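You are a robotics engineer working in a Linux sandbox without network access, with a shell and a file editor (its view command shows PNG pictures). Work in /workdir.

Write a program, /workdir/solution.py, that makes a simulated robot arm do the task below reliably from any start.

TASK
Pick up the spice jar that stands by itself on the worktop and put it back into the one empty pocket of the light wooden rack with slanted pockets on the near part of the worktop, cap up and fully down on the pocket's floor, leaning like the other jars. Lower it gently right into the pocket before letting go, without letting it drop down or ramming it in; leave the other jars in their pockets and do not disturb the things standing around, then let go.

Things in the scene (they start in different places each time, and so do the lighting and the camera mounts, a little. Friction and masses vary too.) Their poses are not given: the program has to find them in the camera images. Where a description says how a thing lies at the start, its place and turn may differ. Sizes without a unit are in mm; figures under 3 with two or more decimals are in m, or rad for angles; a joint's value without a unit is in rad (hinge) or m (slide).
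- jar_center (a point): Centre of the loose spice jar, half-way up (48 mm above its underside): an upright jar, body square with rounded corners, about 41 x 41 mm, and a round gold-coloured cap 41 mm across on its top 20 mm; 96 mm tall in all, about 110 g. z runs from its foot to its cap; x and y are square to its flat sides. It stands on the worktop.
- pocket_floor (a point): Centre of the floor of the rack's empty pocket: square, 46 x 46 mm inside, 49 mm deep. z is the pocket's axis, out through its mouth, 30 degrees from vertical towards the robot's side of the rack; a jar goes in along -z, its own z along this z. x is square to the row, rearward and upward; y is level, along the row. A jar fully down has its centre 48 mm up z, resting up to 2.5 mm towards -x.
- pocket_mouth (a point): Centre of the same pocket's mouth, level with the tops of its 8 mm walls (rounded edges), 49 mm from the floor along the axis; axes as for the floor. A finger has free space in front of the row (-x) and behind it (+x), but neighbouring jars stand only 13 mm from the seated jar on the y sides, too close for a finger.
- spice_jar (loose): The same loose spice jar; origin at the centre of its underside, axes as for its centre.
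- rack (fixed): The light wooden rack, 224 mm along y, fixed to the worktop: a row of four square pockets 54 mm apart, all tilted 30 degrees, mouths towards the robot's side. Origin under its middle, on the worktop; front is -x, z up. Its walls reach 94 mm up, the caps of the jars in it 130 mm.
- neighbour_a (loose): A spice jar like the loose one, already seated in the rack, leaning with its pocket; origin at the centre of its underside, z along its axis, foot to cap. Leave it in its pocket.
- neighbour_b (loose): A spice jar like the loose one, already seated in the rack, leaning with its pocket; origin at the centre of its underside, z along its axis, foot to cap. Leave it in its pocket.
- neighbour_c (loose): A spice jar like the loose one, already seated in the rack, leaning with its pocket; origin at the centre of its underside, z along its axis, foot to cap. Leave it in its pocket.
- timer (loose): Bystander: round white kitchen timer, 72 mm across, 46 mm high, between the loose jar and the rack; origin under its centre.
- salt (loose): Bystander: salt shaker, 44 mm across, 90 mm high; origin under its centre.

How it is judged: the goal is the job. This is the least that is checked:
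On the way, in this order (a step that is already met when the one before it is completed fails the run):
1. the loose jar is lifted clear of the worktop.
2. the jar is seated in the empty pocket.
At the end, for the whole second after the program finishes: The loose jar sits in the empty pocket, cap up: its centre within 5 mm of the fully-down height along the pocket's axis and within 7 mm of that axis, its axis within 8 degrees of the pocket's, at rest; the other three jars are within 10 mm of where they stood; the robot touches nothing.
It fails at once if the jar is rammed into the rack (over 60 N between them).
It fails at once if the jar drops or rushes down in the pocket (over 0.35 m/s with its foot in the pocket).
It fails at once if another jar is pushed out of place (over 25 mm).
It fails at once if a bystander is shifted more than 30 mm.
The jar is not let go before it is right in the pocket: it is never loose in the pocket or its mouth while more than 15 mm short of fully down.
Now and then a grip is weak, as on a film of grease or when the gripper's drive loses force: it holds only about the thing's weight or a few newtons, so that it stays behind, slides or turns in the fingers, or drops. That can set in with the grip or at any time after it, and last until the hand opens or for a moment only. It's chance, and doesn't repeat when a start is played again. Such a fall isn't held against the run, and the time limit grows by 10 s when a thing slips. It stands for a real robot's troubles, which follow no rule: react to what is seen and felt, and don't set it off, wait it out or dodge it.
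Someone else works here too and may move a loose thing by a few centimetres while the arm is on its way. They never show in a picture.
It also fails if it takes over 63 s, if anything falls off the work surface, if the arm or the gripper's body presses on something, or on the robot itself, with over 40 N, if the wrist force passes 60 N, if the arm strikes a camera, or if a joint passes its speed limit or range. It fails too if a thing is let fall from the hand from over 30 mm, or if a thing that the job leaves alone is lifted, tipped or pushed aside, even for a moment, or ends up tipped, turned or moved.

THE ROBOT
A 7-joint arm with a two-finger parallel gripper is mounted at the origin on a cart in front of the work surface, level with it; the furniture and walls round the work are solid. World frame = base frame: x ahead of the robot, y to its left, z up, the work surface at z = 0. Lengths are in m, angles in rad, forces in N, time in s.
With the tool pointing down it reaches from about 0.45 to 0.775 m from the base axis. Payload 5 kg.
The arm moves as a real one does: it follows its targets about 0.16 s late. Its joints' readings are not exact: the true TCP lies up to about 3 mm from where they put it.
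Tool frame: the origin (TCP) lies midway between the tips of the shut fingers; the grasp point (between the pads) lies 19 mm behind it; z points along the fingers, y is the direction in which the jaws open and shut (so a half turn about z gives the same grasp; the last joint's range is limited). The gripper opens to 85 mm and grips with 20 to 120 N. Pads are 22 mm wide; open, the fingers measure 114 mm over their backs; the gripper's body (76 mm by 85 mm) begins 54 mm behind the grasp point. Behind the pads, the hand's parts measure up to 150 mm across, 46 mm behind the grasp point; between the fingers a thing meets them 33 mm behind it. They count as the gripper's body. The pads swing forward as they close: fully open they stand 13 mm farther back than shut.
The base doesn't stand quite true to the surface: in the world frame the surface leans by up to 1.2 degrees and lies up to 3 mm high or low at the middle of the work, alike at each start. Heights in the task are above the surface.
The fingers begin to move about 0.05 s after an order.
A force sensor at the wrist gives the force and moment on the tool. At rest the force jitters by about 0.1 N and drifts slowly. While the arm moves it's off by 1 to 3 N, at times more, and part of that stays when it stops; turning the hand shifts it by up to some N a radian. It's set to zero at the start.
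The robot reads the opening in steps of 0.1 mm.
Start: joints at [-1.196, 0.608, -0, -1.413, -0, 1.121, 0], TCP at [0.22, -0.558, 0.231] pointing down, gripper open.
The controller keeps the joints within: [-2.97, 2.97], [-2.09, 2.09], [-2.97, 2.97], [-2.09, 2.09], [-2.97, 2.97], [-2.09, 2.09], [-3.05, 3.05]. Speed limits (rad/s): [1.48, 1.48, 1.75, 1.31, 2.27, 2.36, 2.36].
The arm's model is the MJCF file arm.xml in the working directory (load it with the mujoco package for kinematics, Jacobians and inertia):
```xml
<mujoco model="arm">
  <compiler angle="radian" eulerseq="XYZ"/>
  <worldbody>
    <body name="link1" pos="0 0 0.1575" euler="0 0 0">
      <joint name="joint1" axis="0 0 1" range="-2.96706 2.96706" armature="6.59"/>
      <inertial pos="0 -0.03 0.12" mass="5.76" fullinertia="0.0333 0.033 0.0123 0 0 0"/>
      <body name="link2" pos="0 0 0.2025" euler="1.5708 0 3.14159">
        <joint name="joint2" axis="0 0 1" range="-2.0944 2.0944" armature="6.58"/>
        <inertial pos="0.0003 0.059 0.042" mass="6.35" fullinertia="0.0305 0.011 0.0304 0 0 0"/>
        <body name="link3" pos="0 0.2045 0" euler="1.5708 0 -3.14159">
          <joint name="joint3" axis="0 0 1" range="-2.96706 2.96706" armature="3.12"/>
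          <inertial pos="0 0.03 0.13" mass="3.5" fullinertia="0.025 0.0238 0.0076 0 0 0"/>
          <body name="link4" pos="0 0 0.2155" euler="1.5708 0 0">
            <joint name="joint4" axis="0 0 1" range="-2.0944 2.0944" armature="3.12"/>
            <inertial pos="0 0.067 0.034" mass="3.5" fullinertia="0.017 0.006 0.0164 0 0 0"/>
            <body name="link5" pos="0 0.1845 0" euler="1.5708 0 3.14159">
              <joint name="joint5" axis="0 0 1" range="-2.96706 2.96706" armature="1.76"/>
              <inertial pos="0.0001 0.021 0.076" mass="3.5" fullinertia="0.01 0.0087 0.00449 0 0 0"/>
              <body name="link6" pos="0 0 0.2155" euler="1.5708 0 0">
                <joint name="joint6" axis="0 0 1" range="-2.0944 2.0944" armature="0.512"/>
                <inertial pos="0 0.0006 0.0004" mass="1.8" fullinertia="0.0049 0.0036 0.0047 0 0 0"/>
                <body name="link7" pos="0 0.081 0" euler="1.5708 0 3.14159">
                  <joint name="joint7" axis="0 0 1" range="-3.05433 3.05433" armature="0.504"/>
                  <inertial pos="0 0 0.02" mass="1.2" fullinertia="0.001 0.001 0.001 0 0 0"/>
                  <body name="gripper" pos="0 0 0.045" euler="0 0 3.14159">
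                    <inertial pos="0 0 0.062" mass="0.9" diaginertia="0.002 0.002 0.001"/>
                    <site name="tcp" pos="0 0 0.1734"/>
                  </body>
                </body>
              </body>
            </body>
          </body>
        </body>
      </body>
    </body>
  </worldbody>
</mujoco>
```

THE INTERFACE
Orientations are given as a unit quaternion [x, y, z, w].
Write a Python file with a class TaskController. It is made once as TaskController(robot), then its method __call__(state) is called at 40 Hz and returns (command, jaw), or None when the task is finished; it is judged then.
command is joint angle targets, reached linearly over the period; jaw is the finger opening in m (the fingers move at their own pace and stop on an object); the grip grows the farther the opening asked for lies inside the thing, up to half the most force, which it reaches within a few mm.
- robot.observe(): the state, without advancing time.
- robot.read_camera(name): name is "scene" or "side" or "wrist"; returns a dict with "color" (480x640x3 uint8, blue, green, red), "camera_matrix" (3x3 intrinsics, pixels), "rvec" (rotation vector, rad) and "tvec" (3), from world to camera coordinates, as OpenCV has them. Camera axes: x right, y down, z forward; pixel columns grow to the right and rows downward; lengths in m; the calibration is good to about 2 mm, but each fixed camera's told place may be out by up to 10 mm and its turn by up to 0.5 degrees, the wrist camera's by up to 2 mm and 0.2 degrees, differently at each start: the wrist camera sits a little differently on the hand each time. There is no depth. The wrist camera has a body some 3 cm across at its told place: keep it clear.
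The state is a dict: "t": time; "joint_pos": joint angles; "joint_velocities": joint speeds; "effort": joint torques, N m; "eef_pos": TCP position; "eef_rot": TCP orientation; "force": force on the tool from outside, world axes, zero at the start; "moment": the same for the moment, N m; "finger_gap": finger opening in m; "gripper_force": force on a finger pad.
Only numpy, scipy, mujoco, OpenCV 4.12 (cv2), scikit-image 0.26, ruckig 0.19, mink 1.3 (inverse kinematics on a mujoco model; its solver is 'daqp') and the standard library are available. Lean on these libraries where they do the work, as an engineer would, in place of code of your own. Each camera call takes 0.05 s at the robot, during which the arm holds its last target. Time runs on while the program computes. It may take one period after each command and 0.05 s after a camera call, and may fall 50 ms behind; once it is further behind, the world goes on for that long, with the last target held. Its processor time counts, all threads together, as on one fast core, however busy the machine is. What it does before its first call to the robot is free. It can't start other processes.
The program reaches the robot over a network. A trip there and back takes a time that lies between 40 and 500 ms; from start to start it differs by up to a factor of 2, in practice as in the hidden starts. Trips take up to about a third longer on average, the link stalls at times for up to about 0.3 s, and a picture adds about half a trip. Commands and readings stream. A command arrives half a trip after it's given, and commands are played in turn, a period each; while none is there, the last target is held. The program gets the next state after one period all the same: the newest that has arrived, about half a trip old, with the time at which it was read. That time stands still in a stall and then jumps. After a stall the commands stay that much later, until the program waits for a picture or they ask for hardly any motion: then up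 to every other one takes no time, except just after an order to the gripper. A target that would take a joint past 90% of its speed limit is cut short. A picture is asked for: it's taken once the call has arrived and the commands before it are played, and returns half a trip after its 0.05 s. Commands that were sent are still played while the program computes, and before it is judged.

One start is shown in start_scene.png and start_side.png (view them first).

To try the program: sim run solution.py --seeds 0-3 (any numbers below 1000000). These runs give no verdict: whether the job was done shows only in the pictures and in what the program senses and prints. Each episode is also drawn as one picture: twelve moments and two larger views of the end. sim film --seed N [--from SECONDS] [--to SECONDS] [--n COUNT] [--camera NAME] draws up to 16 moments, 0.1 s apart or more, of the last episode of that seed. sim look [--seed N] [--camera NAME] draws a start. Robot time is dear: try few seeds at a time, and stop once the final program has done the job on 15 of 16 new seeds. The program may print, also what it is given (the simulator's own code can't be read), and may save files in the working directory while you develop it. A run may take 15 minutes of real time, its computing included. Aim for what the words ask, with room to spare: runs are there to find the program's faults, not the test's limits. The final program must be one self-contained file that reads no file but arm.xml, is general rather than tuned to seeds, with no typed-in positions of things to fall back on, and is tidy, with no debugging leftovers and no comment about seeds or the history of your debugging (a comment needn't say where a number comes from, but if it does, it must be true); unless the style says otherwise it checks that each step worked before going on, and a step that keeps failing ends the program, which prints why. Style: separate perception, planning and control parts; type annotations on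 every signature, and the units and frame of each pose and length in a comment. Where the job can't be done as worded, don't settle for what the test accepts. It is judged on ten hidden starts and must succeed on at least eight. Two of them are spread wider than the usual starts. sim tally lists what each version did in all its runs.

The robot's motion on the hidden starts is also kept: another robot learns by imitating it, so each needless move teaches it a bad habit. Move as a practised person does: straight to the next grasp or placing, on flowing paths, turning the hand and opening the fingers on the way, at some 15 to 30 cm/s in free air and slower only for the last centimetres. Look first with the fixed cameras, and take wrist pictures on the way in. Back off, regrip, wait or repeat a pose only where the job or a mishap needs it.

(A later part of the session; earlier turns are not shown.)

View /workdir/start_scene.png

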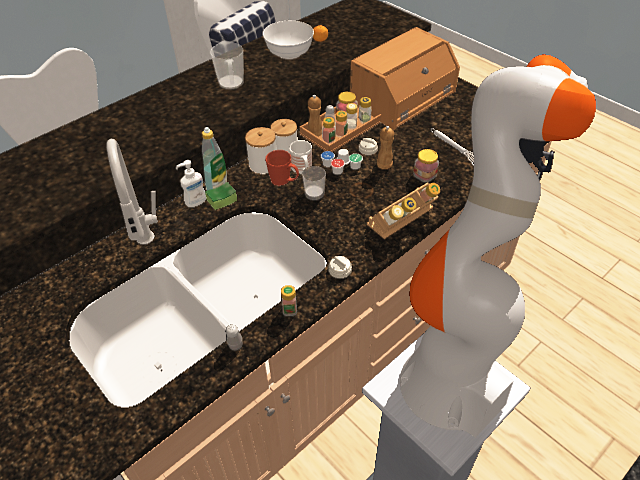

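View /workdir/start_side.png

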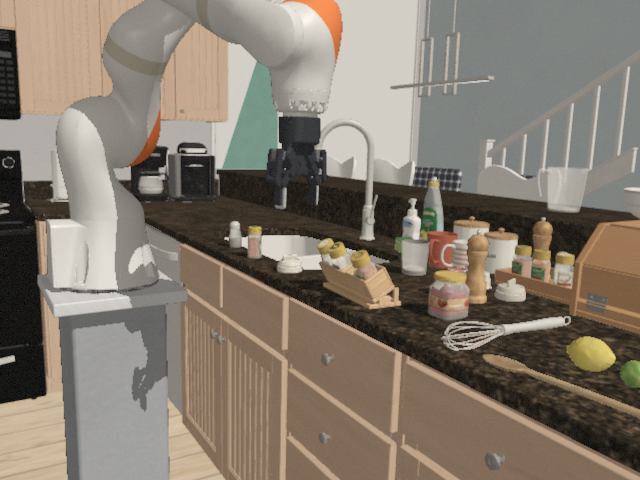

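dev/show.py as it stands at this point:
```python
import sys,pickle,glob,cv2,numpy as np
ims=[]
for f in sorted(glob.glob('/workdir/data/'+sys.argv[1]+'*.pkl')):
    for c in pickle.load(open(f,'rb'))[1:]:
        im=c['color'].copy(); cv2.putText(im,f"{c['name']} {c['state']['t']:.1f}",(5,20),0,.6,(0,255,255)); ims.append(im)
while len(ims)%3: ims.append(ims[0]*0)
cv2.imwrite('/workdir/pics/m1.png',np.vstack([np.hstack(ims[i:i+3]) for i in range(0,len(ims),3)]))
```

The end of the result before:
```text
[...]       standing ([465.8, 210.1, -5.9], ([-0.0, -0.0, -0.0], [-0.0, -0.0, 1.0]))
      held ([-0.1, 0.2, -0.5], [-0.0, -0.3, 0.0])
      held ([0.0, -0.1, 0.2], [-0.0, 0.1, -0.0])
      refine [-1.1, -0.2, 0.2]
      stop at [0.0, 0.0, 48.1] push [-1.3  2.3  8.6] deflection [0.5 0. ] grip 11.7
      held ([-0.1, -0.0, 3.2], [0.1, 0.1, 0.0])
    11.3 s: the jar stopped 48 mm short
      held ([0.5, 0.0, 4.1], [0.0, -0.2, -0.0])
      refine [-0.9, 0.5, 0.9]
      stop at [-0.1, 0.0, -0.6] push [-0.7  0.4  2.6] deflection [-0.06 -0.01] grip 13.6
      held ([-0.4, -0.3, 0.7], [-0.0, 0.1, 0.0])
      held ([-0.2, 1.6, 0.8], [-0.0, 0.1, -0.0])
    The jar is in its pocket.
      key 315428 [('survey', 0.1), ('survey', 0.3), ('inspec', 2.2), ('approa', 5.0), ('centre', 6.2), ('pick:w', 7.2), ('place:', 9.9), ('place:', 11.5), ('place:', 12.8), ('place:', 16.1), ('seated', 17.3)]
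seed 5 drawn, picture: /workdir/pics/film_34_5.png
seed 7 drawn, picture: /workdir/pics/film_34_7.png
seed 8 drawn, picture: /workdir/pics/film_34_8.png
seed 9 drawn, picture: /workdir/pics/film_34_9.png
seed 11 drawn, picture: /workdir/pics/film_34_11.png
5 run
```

```bash
cd /workdir/dev; cat > sh2.py <<'E'
import sys,pickle,cv2,numpy as np
pics,log,ex=pickle.load(open(f'/workdir/data/run_{sys.argv[1]}.pkl','rb')); t0,t1=map(float,sys.argv[2:4])
ims=[]
for c in pics:
    if t0<=c['state']['t']<=t1:
        im=c['color'].copy(); cv2.putText(im,f"{c['name']} {c['state']['t']:.1f}",(5,20),0,.6,(0,255,255)); ims.append(im)
while len(ims)%3: ims.append(ims[0]*0)
cv2.imwrite('/workdir/pics/m1.png',np.vstack([np.hstack(ims[i:i+3]) for i in range(0,len(ims),3)]))
for st,o in log[::int(sys.argv[4])]:
    if t0<=st['t']<=t1 and o: print(round(st['t'],2),st['eef_pos'].round(4),st['force'].round(1),round(st['finger_gap']*1e3,2),round(st['gripper_force'],1),round(o[1]*1e3,2))
E
python sh2.py 350173 8.5 15.3 3 | head -50
```

View /workdir/pics/m1.png

```text
8.74 [ 0.485  -0.2535  0.2126] [-0.4 -1.1 -1.1] 40.13 60.4 40.53
8.82 [ 0.485  -0.2541  0.2126] [-1.  -0.8 -0.9] 40.13 60.4 40.53
8.89 [ 0.485  -0.2543  0.2125] [-0.9 -0.9 -0.5] 40.13 60.4 41.03
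8.97 [ 0.485  -0.2542  0.2115] [-0.8 -0.9 -0. ] 40.13 60.4 41.03
9.04 [ 0.4847 -0.2535  0.2084] [-1.2 -0.6  0.2] 41.01 9.8 41.03
9.12 [ 0.4843 -0.2523  0.2024] [-1.4 -0.4  0.8] 41.01 9.5 41.03
9.19 [ 0.4837 -0.2503  0.194 ] [-1.1 -1.1 -0.1] 41.01 9.5 41.03
9.27 [ 0.4828 -0.2481  0.1843] [-1.1 -0.8 -0.6] 41.01 9.5 41.03
9.34 [ 0.4819 -0.2461  0.1745] [ 0.2  0.9 -0.9] 41.01 9.5 41.03
9.42 [ 0.4812 -0.2447  0.1652] [-1.4  0.4 -1.8] 41.01 9.5 41.03
9.49 [ 0.4807 -0.2439  0.1568] [-1.  -1.  -1.3] 41.01 9.5 41.03
9.57 [ 0.4807 -0.2437  0.1495] [-1.1 -0.9 -1.3] 41.01 9.5 41.03
9.64 [ 0.4813 -0.2438  0.1433] [-1.  -1.  -1.1] 41.01 9.5 41.03
9.72 [ 0.4825 -0.2442  0.1384] [-0.  -0.5 -1.3] 41.01 9.5 41.03
9.79 [ 0.484  -0.2448  0.1346] [-0.4 -1.6 -1.4] 41.01 9.5 41.03
9.87 [ 0.4853 -0.2453  0.1316] [-0.9 -0.6 -0.9] 41.01 9.5 41.03
9.94 [ 0.4865 -0.2457  0.1292] [-1.2 -0.7 -1.4] 41.01 9.5 41.03
10.02 [ 0.4876 -0.2461  0.1271] [-0.9 -0.9 -0.7] 41.01 9.5 41.03
10.09 [ 0.4888 -0.2466  0.125 ] [-2.9 -1.4  2. ] 41.01 9.9 41.03
10.35 [ 0.4906 -0.2472  0.1216] [-1.3 -0.4 -0.7] 41.01 6.5 0.0
10.43 [ 0.4898 -0.2469  0.1232] [-1.  -0.4 -0.8] 41.01 6.5 0.0
10.5 [ 0.4894 -0.2468  0.1239] [-0.9 -0.4 -0.9] 40.13 61.0 0.0
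10.57 [ 0.4892 -0.2467  0.1243] [-0.8 -0.6 -1.4] 40.13 61.0 0.0
10.65 [ 0.4888 -0.2469  0.1249] [-0.7 -0.3 -1.7] 40.13 61.0 0.0
10.72 [ 0.4877 -0.2474  0.1262] [-0.  -0.4 -1.5] 40.13 61.0 0.0
10.8 [ 0.4861 -0.2483  0.1284] [-0.2 -0.5 -1.6] 40.13 61.0 0.0
10.88 [ 0.4842 -0.2495  0.1317] [-1.1 -1.1 -1.8] 40.13 61.0 0.0
10.95 [ 0.4826 -0.2505  0.1367] [-1.1 -0.4 -1.8] 40.13 61.0 0.0
11.03 [ 0.4819 -0.2514  0.144 ] [-1.3 -0.3 -0.4] 40.13 61.0 0.0
11.1 [ 0.4818 -0.2519  0.1531] [-0.8 -0.3 -1.9] 40.13 61.0 0.0
11.18 [ 0.4822 -0.2522  0.1635] [-0.5 -0.3 -1.3] 40.13 61.0 0.0
11.25 [ 0.4827 -0.2525  0.1738] [-1.   0.1 -1.4] 40.13 61.0 0.0
11.32 [ 0.4833 -0.2527  0.1844] [-0.7 -1.  -0.8] 40.13 61.0 0.0
11.4 [ 0.4837 -0.2529  0.1944] [-1.2 -0.7 -0.9] 40.13 61.0 0.0
11.66 [ 0.4841 -0.2531  0.2105] [-0.9 -0.6 -0.4] 40.13 61.0 70.0
11.73 [ 0.484  -0.2531  0.2112] [-0.9 -0.8 -1. ] 40.13 61.0 70.0
11.81 [ 0.484  -0.2531  0.2115] [-1.8 -1.  -1.8] 44.84 0.7 70.0
11.88 [ 0.484  -0.2531  0.2116] [-1.1 -0.9  0.1] 55.86 0.0 70.0
11.96 [ 0.484  -0.2531  0.2117] [-1.  -0.8 -0.2] 66.74 0.0 70.0
12.03 [ 0.484  -0.2531  0.2117] [-1.  -0.9  0. ] 69.97 0.0 70.0
12.11 [ 0.484  -0.2532  0.2114] [-0.6 -0.7  0.5] 69.97 0.0 70.0
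12.18 [ 0.4841 -0.2532  0.2099] [-0.7 -1.4  1.5] 69.97 0.0 70.0
12.26 [ 0.4841 -0.2532  0.2058] [-0.4 -0.3  1.6] 69.97 0.0 70.0
12.33 [ 0.484  -0.2533  0.1987] [-1.8 -0.   1.8] 69.97 0.0 70.0
12.41 [ 0.4837 -0.2533  0.1894] [-0.2 -0.7  1.4] 69.97 0.0 70.0
12.48 [ 0.4833 -0.2533  0.179 ] [-0.2 -0.5 -0.3] 69.97 0.0 70.0
12.56 [ 0.4829 -0.2534  0.1682] [-1.4 -0.8 -0.9] 69.97 0.0 70.0
12.63 [ 0.4823 -0.2534  0.1577] [-0.4 -1.7 -1.1] 69.97 0.0 70.0
12.71 [ 0.4817 -0.2534  0.1491] [-1.3 -0.5 -1.6] 69.97 0.0 70.0
12.96 [ 0.4807 -0.2534  0.1385] [-0.8 -1.2 -0.3] 69.97 0.0 70.0
```

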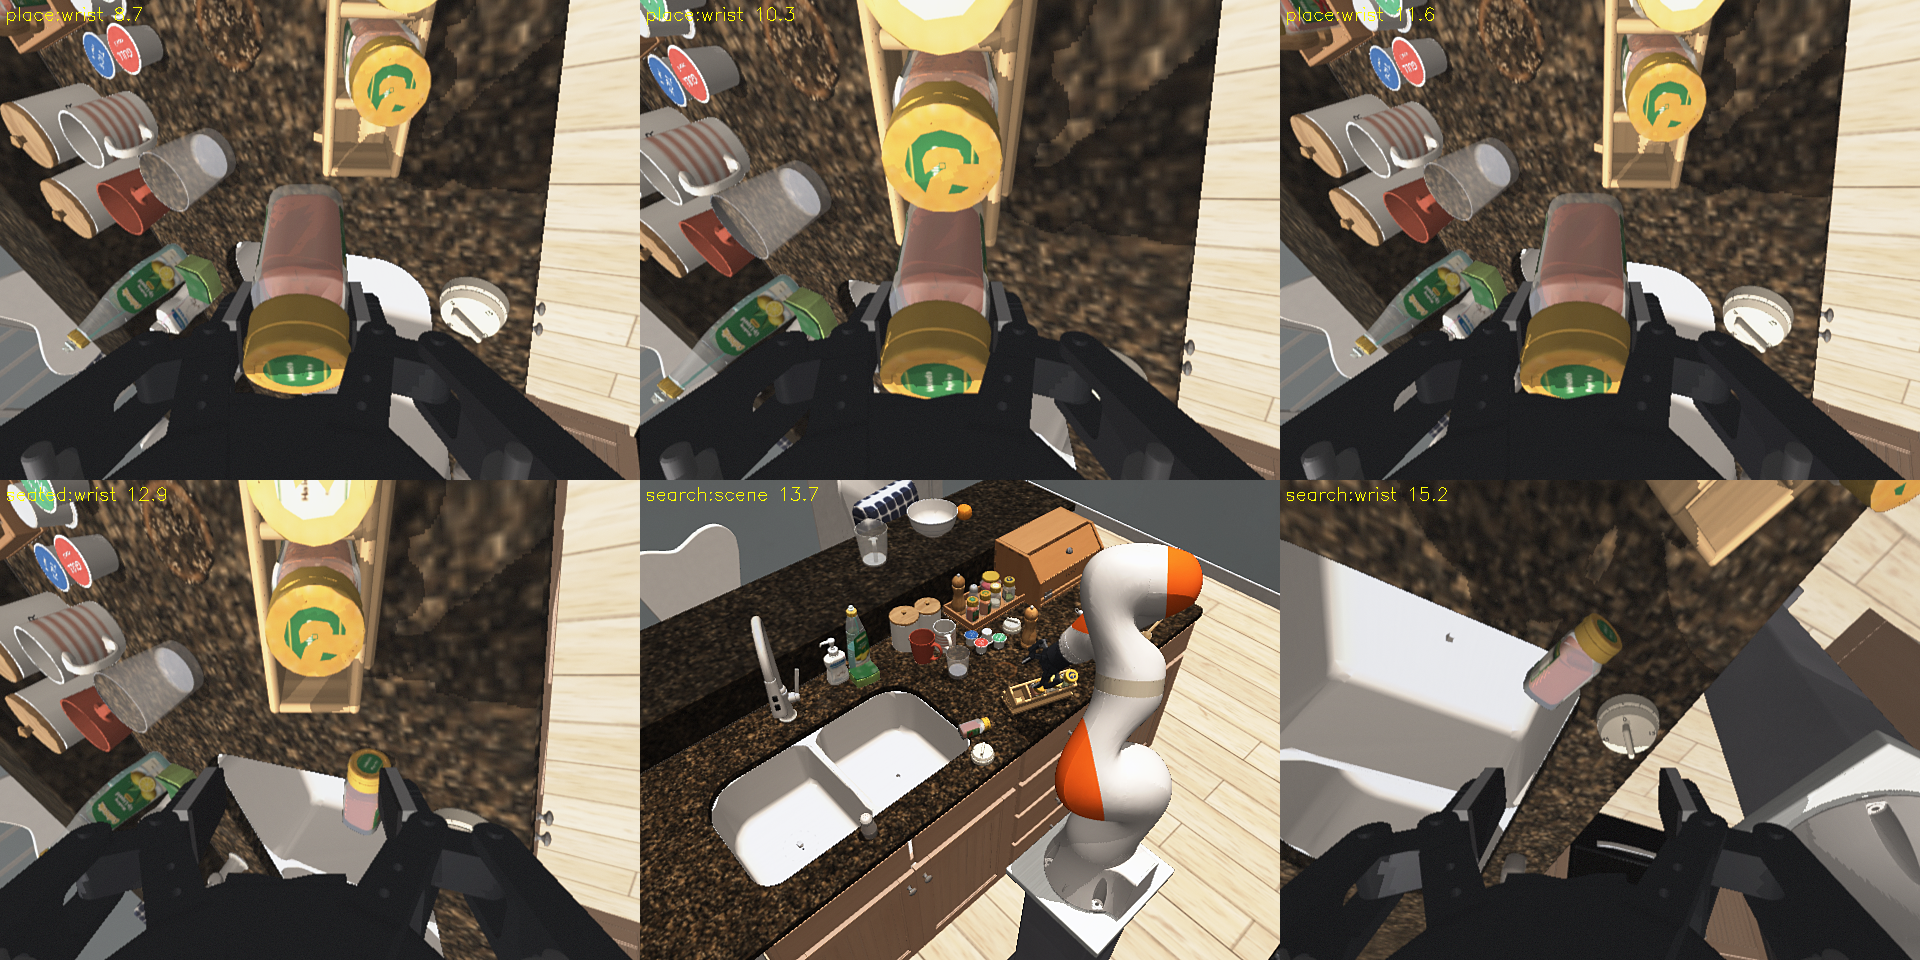

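```bash
cd /workdir/dev; python - <<'E'
import pickle,glob,numpy as np
for f in sorted(glob.glob('/workdir/data/run_*')):
    pics,log,ex=pickle.load(open(f,'rb')); last=None; out=[]
    for st,o in log:
        if o is None: continue
        g=st['gripper_force']
        if last is None or abs(g-last)>6: out.append((round(st['t'],2),round(g),round(st['finger_gap']*1e3,1),round(o[1]*1e3,1))); last=g
    print(f[-10:],out)
E
```

```text
311871.pkl [(0.0, 0, 85.4, 70.0), (6.46, 59, 40.3, 0.0), (9.97, 15, 41.0, 41.1), (9.99, 9, 41.2, 41.1), (13.47, 58, 40.3, 0.0), (23.74, 0, 42.6, 70.0)]
314516.pkl [(0.0, 0, 85.4, 70.0), (6.34, 20, 40.7, 0.0), (6.37, 59, 40.3, 0.0), (9.97, 35, 40.6, 41.1), (10.0, 11, 41.0, 41.1), (13.47, 27, 40.7, 0.0), (13.5, 61, 40.1, 0.0), (25.39, 29, 40.7, 70.0), (25.42, 0, 43.7, 70.0)]
315428.pkl [(0.0, 0, 85.4, 70.0), (6.56, 58, 40.3, 0.0), (10.3, 22, 40.9, 41.2), (10.32, 12, 41.2, 41.2), (11.65, 52, 40.3, 0.0), (11.68, 61, 40.1, 0.0), (13.12, 26, 40.9, 41.0), (13.14, 15, 41.0, 41.0), (16.22, 0, 42.5, 70.0)]
315882.pkl [(0.0, 0, 85.4, 70.0), (6.72, 59, 40.3, 0.0), (10.29, 23, 40.9, 41.0), (10.32, 12, 41.0, 41.0), (13.42, 0, 42.5, 70.0)]
318009.pkl [(0.0, 0, 85.4, 70.0), (6.31, 21, 40.7, 0.0), (6.33, 58, 40.3, 0.0), (8.07, 29, 40.7, 70.0), (8.1, 0, 43.7, 70.0), (14.42, 21, 40.7, 0.0), (14.44, 58, 40.3, 0.0), (16.69, 26, 40.7, 0.0), (16.72, 15, 40.9, 0.0), (16.79, 63, 40.1, 0.0), (18.19, 37, 40.6, 41.0), (18.22, 12, 41.0, 41.0), (21.42, 0, 41.6, 70.0)]
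319401.pkl [(0.0, 0, 85.4, 70.0), (6.7, 59, 40.3, 0.0), (6.95, 47, 40.4, 0.0), (6.97, 26, 40.7, 0.0), (7.03, 18, 40.9, 0.0), (8.32, 0, 42.2, 70.0), (8.98, 60, 40.1, 0.0), (14.14, 1, 41.5, 70.0), (21.98, 60, 39.8, 0.0), (26.24, 29, 40.6, 40.7), (26.27, 19, 40.7, 40.7), (29.26, 0, 42.2, 70.0)]
320637.pkl [(0.0, 0, 85.4, 70.0), (6.79, 59, 40.1, 0.0), (7.04, 26, 40.7, 0.0), (7.07, 11, 41.0, 0.0), (7.12, 4, 41.2, 0.0), (7.17, 62, 40.1, 0.0), (10.83, 12, 41.0, 41.1), (10.88, 6, 41.2, 41.1), (13.98, 57, 40.3, 0.0), (26.07, 0, 42.6, 70.0)]
324089.pkl [(0.0, 0, 85.4, 70.0), (6.88, 59, 40.3, 0.0), (12.57, 0, 42.6, 70.0), (22.12, 60, 39.8, 0.0), (26.26, 24, 40.7, 40.7), (26.33, 18, 40.9, 40.7), (29.48, 0, 43.2, 70.0)]
350173.pkl [(0.0, 0, 85.4, 70.0), (5.95, 59, 40.3, 0.0), (8.99, 23, 40.9, 41.0), (9.02, 11, 41.0, 41.0), (10.47, 56, 40.3, 0.0), (11.78, 0, 41.6, 70.0)]
357799.pkl [(0.0, 0, 85.4, 70.0), (6.41, 58, 40.3, 0.0), (9.98, 20, 40.9, 41.1), (10.01, 8, 41.2, 41.1), (13.46, 58, 40.1, 0.0), (14.26, 51, 40.3, 0.0), (14.28, 42, 40.4, 0.0), (28.27, 0, 41.9, 70.0)]
```

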